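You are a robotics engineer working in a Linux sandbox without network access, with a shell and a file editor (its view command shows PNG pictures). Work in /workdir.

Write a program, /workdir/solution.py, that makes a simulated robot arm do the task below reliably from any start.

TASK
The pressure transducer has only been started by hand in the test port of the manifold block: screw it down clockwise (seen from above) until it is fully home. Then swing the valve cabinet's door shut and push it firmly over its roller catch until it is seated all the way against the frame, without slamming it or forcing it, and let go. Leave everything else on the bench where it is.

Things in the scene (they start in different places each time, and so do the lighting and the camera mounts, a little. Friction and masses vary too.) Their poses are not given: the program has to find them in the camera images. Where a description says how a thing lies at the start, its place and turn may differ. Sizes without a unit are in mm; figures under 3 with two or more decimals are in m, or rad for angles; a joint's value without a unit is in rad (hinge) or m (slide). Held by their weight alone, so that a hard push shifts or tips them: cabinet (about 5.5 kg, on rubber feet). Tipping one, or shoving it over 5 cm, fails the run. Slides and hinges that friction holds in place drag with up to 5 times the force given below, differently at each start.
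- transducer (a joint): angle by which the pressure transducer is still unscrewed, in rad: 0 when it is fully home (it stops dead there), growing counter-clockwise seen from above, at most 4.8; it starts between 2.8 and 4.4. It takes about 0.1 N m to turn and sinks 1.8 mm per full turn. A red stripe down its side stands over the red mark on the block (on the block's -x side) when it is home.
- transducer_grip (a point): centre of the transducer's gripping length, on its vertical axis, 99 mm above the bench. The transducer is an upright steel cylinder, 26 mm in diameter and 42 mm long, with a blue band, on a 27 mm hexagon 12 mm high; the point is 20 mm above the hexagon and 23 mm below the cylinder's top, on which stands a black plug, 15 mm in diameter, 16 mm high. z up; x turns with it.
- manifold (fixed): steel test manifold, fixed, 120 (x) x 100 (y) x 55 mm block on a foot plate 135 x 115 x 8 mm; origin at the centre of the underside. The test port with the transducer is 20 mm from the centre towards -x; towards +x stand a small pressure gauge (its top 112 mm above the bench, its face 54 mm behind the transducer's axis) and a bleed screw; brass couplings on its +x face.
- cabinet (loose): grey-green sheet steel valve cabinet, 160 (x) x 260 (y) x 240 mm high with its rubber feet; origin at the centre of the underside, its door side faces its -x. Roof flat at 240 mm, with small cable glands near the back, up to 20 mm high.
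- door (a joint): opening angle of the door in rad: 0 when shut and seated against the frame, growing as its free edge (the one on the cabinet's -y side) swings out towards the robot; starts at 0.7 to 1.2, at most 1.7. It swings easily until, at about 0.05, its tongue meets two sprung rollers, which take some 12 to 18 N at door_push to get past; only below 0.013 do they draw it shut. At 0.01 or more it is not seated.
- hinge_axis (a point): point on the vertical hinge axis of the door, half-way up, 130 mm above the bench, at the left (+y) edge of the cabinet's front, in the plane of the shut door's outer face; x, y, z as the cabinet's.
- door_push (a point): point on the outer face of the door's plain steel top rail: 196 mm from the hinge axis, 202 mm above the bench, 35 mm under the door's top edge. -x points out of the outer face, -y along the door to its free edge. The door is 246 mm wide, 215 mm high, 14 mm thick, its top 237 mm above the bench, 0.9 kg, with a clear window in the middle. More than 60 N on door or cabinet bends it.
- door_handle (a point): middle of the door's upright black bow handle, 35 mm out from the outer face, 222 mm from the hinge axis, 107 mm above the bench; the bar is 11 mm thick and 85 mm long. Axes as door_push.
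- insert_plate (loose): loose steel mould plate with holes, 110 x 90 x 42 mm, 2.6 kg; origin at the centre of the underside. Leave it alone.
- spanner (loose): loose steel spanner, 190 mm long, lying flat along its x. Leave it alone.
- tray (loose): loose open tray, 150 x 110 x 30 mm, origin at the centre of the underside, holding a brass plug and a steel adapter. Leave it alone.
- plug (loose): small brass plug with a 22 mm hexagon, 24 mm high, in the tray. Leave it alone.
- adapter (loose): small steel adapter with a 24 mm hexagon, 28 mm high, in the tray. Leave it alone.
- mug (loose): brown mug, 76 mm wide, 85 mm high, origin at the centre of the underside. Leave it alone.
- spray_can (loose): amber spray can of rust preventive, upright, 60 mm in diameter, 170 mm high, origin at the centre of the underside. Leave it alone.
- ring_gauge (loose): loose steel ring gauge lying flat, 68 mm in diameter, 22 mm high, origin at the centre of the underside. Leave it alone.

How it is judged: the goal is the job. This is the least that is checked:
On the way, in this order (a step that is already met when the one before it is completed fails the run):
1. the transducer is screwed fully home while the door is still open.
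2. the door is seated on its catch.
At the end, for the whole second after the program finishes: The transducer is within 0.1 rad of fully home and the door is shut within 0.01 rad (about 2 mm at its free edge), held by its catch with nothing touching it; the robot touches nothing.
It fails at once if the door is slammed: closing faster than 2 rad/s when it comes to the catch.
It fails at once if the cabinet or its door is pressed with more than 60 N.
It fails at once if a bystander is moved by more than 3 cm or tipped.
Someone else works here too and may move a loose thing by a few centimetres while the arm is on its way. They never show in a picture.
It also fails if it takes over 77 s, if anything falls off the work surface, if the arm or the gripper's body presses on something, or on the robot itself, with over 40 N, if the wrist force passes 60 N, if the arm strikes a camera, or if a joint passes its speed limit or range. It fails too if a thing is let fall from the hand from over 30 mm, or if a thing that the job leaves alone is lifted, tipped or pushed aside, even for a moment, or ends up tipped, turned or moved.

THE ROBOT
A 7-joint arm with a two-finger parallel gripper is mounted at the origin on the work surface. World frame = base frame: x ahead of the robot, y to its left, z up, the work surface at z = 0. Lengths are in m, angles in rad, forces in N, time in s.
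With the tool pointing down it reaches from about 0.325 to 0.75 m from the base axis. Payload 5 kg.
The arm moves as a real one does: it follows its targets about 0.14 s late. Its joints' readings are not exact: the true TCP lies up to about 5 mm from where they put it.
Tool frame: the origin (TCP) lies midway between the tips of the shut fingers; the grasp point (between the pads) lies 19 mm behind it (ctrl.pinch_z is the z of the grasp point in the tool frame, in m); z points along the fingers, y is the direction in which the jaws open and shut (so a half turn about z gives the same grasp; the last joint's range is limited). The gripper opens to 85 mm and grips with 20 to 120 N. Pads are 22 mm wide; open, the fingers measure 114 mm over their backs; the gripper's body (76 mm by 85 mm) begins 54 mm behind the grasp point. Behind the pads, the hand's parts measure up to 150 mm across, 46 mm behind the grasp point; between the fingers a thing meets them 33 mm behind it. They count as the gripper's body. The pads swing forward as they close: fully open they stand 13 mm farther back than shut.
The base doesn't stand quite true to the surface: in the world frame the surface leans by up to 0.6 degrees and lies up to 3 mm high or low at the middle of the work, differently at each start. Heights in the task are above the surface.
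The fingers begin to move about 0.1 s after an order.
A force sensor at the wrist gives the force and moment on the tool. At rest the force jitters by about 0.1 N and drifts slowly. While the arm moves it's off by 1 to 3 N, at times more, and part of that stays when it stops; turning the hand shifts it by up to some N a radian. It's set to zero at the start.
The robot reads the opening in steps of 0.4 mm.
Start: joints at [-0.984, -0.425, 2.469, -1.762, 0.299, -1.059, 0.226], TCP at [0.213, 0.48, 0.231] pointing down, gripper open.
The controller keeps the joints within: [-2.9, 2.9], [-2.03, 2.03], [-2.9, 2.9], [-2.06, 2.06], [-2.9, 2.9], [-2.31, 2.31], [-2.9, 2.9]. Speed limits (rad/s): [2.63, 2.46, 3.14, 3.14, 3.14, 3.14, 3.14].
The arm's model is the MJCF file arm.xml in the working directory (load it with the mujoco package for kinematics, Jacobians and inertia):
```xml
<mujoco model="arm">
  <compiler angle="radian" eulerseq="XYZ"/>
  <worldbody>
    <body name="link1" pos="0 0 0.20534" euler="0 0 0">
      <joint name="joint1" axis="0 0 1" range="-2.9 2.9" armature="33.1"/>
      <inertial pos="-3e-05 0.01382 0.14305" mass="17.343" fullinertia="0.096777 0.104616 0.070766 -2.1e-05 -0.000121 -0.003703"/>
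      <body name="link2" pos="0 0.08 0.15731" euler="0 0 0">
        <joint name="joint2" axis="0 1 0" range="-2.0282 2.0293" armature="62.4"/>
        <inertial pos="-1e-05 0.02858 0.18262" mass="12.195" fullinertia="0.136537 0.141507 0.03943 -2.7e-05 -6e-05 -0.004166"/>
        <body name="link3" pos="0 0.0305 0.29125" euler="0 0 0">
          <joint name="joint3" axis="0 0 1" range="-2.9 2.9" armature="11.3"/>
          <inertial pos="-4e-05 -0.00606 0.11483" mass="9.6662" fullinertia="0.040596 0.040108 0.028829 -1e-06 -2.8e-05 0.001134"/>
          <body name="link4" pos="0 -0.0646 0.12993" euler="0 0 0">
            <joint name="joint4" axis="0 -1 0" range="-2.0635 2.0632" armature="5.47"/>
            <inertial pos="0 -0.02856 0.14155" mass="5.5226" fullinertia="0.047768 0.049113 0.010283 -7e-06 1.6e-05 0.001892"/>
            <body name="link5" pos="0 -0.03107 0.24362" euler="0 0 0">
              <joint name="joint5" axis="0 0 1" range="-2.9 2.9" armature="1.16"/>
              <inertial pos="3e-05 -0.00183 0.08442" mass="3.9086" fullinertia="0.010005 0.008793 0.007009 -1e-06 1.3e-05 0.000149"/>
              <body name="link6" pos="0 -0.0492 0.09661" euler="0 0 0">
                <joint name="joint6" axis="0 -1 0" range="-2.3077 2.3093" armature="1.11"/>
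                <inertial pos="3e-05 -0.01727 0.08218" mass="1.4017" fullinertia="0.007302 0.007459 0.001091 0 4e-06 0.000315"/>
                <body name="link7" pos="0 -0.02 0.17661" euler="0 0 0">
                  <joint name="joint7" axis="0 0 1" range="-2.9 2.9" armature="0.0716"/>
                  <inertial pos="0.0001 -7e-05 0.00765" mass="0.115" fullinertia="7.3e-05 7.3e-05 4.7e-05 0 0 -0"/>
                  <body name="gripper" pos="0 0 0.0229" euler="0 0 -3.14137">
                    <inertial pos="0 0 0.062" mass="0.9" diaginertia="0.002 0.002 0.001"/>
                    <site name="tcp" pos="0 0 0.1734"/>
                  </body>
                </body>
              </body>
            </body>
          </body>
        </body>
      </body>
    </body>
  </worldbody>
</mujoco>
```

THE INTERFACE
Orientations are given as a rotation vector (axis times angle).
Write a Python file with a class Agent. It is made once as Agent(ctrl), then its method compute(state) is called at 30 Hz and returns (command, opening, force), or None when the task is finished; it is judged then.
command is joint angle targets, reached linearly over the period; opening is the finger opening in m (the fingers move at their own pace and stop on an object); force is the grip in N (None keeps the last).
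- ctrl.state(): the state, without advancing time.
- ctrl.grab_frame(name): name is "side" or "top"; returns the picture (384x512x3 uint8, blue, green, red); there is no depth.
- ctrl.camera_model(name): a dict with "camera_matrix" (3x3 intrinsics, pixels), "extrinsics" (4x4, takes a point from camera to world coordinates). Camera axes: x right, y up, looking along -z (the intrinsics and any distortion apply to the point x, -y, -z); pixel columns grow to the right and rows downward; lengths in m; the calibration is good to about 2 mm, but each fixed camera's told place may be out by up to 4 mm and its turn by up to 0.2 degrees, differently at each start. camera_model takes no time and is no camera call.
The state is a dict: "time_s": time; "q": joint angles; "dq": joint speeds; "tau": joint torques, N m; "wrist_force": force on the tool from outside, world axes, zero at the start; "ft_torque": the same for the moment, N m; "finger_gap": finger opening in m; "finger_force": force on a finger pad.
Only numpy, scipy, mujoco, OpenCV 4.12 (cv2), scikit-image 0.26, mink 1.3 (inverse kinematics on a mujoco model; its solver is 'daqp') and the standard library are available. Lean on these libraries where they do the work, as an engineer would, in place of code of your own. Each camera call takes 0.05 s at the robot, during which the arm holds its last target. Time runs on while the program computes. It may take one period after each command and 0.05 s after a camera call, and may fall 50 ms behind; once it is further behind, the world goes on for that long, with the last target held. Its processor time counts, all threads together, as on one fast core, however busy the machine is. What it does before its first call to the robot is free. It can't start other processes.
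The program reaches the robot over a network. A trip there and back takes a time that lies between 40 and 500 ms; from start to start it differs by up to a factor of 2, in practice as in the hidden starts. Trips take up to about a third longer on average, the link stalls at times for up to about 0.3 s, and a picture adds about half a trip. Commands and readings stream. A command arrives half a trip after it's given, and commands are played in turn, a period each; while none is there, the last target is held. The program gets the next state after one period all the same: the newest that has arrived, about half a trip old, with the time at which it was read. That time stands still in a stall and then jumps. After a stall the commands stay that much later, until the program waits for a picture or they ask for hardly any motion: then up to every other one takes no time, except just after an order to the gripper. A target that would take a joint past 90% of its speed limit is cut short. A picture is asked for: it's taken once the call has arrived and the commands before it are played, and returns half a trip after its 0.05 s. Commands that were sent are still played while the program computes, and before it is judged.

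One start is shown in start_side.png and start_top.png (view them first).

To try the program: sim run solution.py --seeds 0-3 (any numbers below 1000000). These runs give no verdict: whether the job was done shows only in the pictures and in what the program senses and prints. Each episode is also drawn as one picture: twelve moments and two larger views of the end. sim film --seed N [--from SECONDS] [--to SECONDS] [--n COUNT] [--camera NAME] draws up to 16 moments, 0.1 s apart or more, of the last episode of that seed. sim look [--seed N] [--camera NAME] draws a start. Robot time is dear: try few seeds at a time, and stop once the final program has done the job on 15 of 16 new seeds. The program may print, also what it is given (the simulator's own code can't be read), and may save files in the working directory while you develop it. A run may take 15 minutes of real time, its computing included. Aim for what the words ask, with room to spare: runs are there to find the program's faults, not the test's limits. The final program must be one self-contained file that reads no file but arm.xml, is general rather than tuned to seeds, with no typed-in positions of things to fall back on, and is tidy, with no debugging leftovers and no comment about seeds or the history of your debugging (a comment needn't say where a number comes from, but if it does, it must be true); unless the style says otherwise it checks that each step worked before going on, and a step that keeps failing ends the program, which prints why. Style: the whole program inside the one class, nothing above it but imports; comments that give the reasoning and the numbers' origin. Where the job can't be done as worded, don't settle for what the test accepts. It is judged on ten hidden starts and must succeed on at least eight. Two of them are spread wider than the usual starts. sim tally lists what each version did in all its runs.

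View /workdir/start_side.png

View /workdir/start_top.png

```bash
cd /workdir; ls -la; cat arm.xml | head -5; sim --help; nproc; python -V
```

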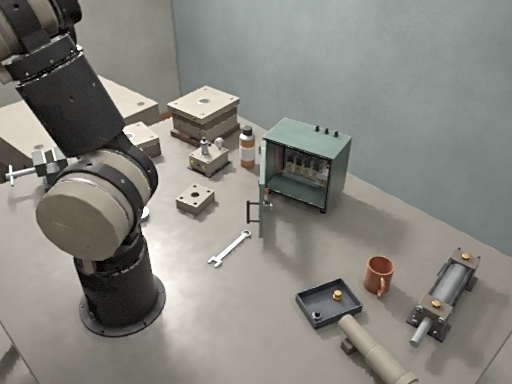

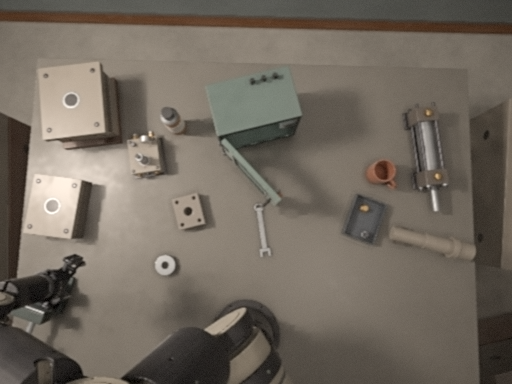

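```text
total 512
drwxr-xr-x  3 agent agent   4096 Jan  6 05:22 .
drwxr-xr-x 23 root  root    4096 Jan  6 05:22 ..
-rw-r--r--  1 agent agent   2433 Jan  1  1970 arm.xml
drwxr-xr-x  2 agent agent   4096 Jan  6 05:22 pics
-rw-r--r--  1 agent agent 262177 Jan  1  1970 start_side.png
-rw-r--r--  1 agent agent 241181 Jan  1  1970 start_top.png
<mujoco model="arm">
  <compiler angle="radian" eulerseq="XYZ"/>
  <worldbody>
    <body name="link1" pos="0 0 0.20534" euler="0 0 0">
      <joint name="joint1" axis="0 0 1" range="-2.9 2.9" armature="33.1"/>
usage: sim [-h] {run,look,film,tally} ...

positional arguments:
  {run,look,film,tally}

options:
  -h, --help            show this help message and exit
4
Python 3.13.15
```

```bash
cd /workdir; ls pics; for c in run look film tally; do sim $c --help; done; pip list 2>/dev/null
```

```text
usage: sim run [-h] [--seeds SEEDS] [--film] program

positional arguments:
  program

options:
  -h, --help     show this help message and exit
  --seeds SEEDS
  --film
usage: sim look [-h] [--seed SEED] [--camera CAMERA]

options:
  -h, --help       show this help message and exit
  --seed SEED
  --camera CAMERA
usage: sim film [-h] [--seed SEED] [--from START] [--to STOP] [--n N]
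                [--camera CAMERA]

options:
  -h, --help       show this help message and exit
  --seed SEED
  --from START
  --to STOP
  --n N
  --camera CAMERA
usage: sim tally [-h] [program]

positional arguments:
  program

options:
  -h, --help  show this help message and exit
```

```bash
cd /workdir; sim look --seed 1; sim look --seed 2 --camera top; ls pics
mkdir -p dev data; cat > dev/cap.py <<'E'
import numpy as np, pickle, time, os
class Agent:
    def __init__(s, ctrl):
        s.c=ctrl
        d={}
        print([a for a in dir(ctrl) if not a.startswith('_')], ctrl.pinch_z)
        d['state']=ctrl.state()
        for n in ('side','top'):
            d[n+'_m']=ctrl.camera_model(n)
            d[n]=[]
            for i in range(3):
                d[n].append(ctrl.grab_frame(n)); print(n,ctrl.state()['time_s'])
        print(d['state'],d['side_m'],d['top_m'])
        k=len(os.listdir('data'))
        pickle.dump(d,open('data/c%d_%d.pkl'%(k,time.time()*1000%1e8),'wb'))
    def compute(s,state): return None
E
time sim run dev/cap.py --seeds 0; ls data pics
```

```text
picture: /workdir/pics/look_1.png
picture: /workdir/pics/look_2.png
look_1.png
look_2.png
seed 0: ran (2.02 s)
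  peaks (forces smoothed over 0.04 s; joint_speed as a share of its limit): {'wrist_N': 0.03, 'joint_speed': 0.0}
  printed:
    ['Unreachable', 'camera_model', 'grab_frame', 'pinch_z', 'state'] -0.0187
    side 0.0917
    side 0.2083
    side 0.35
    top 0.475
    top 0.5917
    top 0.7
    {'time_s': 0.0, 'q': array([-0.98439784, -0.42488459,  2.46955869, -1.76270008,  0.29894756,
           -1.05870754,  0.22581058]), 'dq': array([-2.97293750e-03, -1.19830051e-03, -2.70831961e-03,  8.90625190e-05,
            1.26045308e-03,  4.29626193e-03,  6.81159667e-04]), 'tau': array([-2.45431276e-01,  6.06788485e+01, -1.13097429e+01,  2.32301302e+01,
           -1.83352268e+00, -4.47630106e-02,  4.74279706e-02]), 'wrist_force': array([0., 0., 0.]), 'ft_torque': array([-0.00445321, -0.0028805 , -0.00669833]), 'finger_force': 0.0, 'finger_gap': 0.0855} {'camera_matrix': array([[453.95864107,   0.        , 259.88430222],
           [  0.        , 453.95864107, 190.29809689],
           [  0.        ,   0.        ,   1.        ]]), 'extrinsics': array([[ 0.7059299 ,  0.42854776, -0.56392356, -0.31093011],
           [-0.70826946,  0.43179838, -0.55848414, -0.84440463],
           [ 0.00416415,  0.79366049,  0.60834668,  1.02310398],
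           [ 0.        ,  0.        ,  0.        ,  1.        ]])} {'camera_matrix': array([[362.59358352,   0.        , 258.97659799],
           [  0.        , 362.59358352, 190.47894752],
           [  0.        ,   0.        ,   1.        ]]), 'extrinsics': array([[-0.00590148,  0.98975414, -0.14266013,  0.3440535 ],
           [-0.99997642, -0.00634226, -0.0026352 , -0.03522064],
           [-0.00351299,  0.14264121,  0.98976823,  1.26865955],
           [ 0.        ,  0.        ,  0.        ,  1.        ]])}
1 run
data:
c0_12978991.pkl

pics:
look_1.png
look_2.png

real	0m5.412s
user	0m0.029s
sys	0m0.004s
```

View /workdir/pics/look_1.png

View /workdir/pics/look_2.png

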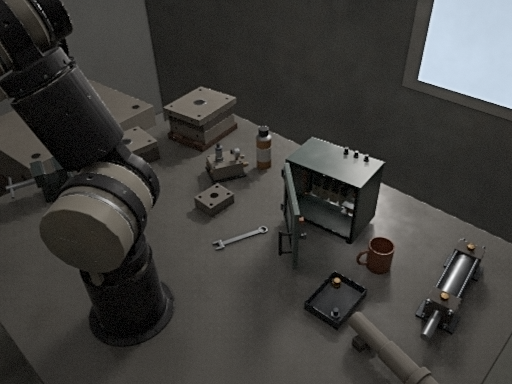

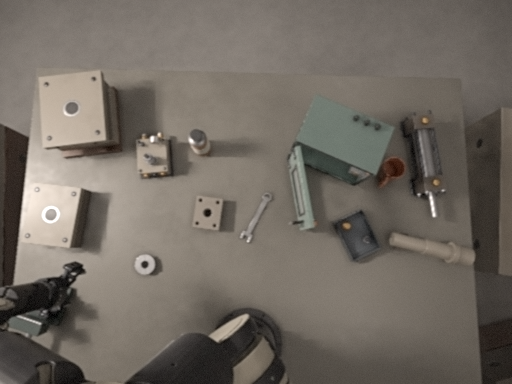

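```bash
cd /workdir; cat > dev/cap.py <<'E'
import numpy as np, pickle, time, os
class Agent:
    def __init__(s, ctrl):
        d={}
        d['state']=ctrl.state()
        for n in ('side','top'):
            d[n+'_m']=ctrl.camera_model(n)
            d[n]=[ctrl.grab_frame(n) for i in range(3)]
        f='data/c%d.pkl'%(time.time()*1000%1e8)
        print(f, ctrl.state()['time_s'])
        pickle.dump(d,open(f,'wb'))
    def compute(s,state): return None
E
mv data/c0_* data/s0.pkl; sim run dev/cap.py --seeds 1-15 > /tmp/o.txt; cat /tmp/o.txt | grep -v -e peaks -e printed
python - <<'E'
import re,os
t=open('/tmp/o.txt').read()
for s,f in re.findall(r'seed (\d+):.*?(data/c\d+\.pkl)',t,re.S): os.rename(f,'data/s%s.pkl'%s)
E
ls data
```

```text
seed 1: ran (2.07 s)
    data/c13004838.pkl 0.75
seed 2: ran (2.17 s)
    data/c13005160.pkl 0.8417
seed 3: ran (2.17 s)
    data/c13005806.pkl 0.8333
seed 4: ran (2.0 s)
    data/c13005774.pkl 0.6833
seed 5: ran (2.35 s)
    data/c13011365.pkl 1.025
seed 6: ran (2.07 s)
    data/c13010939.pkl 0.7417
seed 7: ran (2.09 s)
    data/c13011670.pkl 0.7667
seed 8: ran (2.25 s)
    data/c13012311.pkl 0.925
seed 9: ran (2.13 s)
    data/c13017019.pkl 0.8
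seed 10: ran (2.0 s)
    data/c13017679.pkl 0.6833
seed 11: ran (2.16 s)
    data/c13017702.pkl 0.8167
seed 12: ran (2.12 s)
    data/c13018322.pkl 0.7917
seed 13: ran (2.33 s)
    data/c13022573.pkl 0.9917
seed 14: ran (2.25 s)
    data/c13023052.pkl 0.9167
seed 15: ran (2.02 s)
    data/c13022917.pkl 0.6917
15 run
s0.pkl
s1.pkl
s10.pkl
s11.pkl
s12.pkl
s13.pkl
s14.pkl
s15.pkl
s2.pkl
s3.pkl
s4.pkl
s5.pkl
s6.pkl
s7.pkl
s8.pkl
s9.pkl
```

```bash
cd /workdir; cat > dev/mont.py <<'E'
import pickle,cv2,numpy as np
D=[pickle.load(open('data/s%d.pkl'%i,'rb')) for i in range(16)]
for n,(x0,x1,y0,y1) in (('top',(90,440,30,290)),('side',(130,480,70,330))):
    ims=[cv2.resize(np.mean(d[n],0).astype('uint8')[y0:y1,x0:x1],None,fx=1.4,fy=1.4,interpolation=cv2.INTER_CUBIC) for d in D]
    cv2.imwrite('pics/m_%s.png'%n,np.vstack([np.hstack(ims[i*4:i*4+4]) for i in range(4)]))
for d in D: print(np.std(np.array(d['top'],float),0).mean(),np.std(np.array(d['side'],float),0).mean(), d['top_m']['extrinsics'][:3,3].round(3), d['side_m']['extrinsics'][:3,3].round(3),d['top_m']['camera_matrix'][0,0], list(d['top_m']))
E
python dev/mont.py
```

View /workdir/pics/m_top.png

View /workdir/pics/m_side.png

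```text
1.1051383313423062 1.0354759396217519 [ 0.344 -0.035  1.269] [-0.311 -0.844  1.023] 362.5935835212759 ['camera_matrix', 'extrinsics']
1.2054120518755995 1.7980208979904253 [ 0.339 -0.018  1.291] [-0.303 -0.823  1.047] 362.5935835212759 ['camera_matrix', 'extrinsics']
1.1684404429830366 0.976528464426084 [ 0.335 -0.01   1.293] [-0.317 -0.829  1.054] 362.5935835212759 ['camera_matrix', 'extrinsics']
1.1784564118664056 0.9605721089895035 [ 0.339 -0.021  1.289] [-0.342 -0.82   1.012] 362.5935835212759 ['camera_matrix', 'extrinsics']
1.1297221688253196 0.905794851626617 [ 0.338 -0.028  1.295] [-0.29  -0.85   1.063] 362.5935835212759 ['camera_matrix', 'extrinsics']
1.1628879240502263 0.9977529397800828 [ 0.339 -0.018  1.279] [-0.328 -0.835  1.035] 362.5935835212759 ['camera_matrix', 'extrinsics']
1.1561563840059428 1.6789161265958004 [ 0.376 -0.035  1.284] [-0.303 -0.84   1.044] 362.5935835212759 ['camera_matrix', 'extrinsics']
1.139652433417332 1.0006398991776722 [ 0.322 -0.037  1.272] [-0.333 -0.852  1.034] 362.5935835212759 ['camera_matrix', 'extrinsics']
1.1454645460080795 0.9899065474555743 [ 0.363 -0.008  1.284] [-0.293 -0.834  1.066] 362.5935835212759 ['camera_matrix', 'extrinsics']
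1.136361794315552 0.9889345428616578 [ 0.346 -0.015  1.293] [-0.291 -0.819  1.056] 362.5935835212759 ['camera_matrix', 'extrinsics']
1.1680956020644406 0.991550309597227 [ 0.373 -0.029  1.3  ] [-0.289 -0.824  1.065] 362.5935835212759 ['camera_matrix', 'extrinsics']
1.117677589892562 0.974311830840285 [ 0.331 -0.022  1.295] [-0.309 -0.837  1.062] 362.5935835212759 ['camera_matrix', 'extrinsics']
1.0730055400185268 1.0814426406784898 [ 0.339 -0.003  1.281] [-0.334 -0.817  1.056] 362.5935835212759 ['camera_matrix', 'extrinsics']
1.1917039887772698 1.0916327091958187 [ 0.37  -0.025  1.294] [-0.317 -0.836  1.057] 362.5935835212759 ['camera_matrix', 'extrinsics']
1.1704346227421287 1.716231141568828 [ 0.353 -0.015  1.284] [-0.324 -0.838  1.042] 362.5935835212759 ['camera_matrix', 'extrinsics']
1.0921894410077788 1.0860195315187349 [ 0.332 -0.023  1.29 ] [-0.318 -0.836  1.044] 362.5935835212759 ['camera_matrix', 'extrinsics']
```

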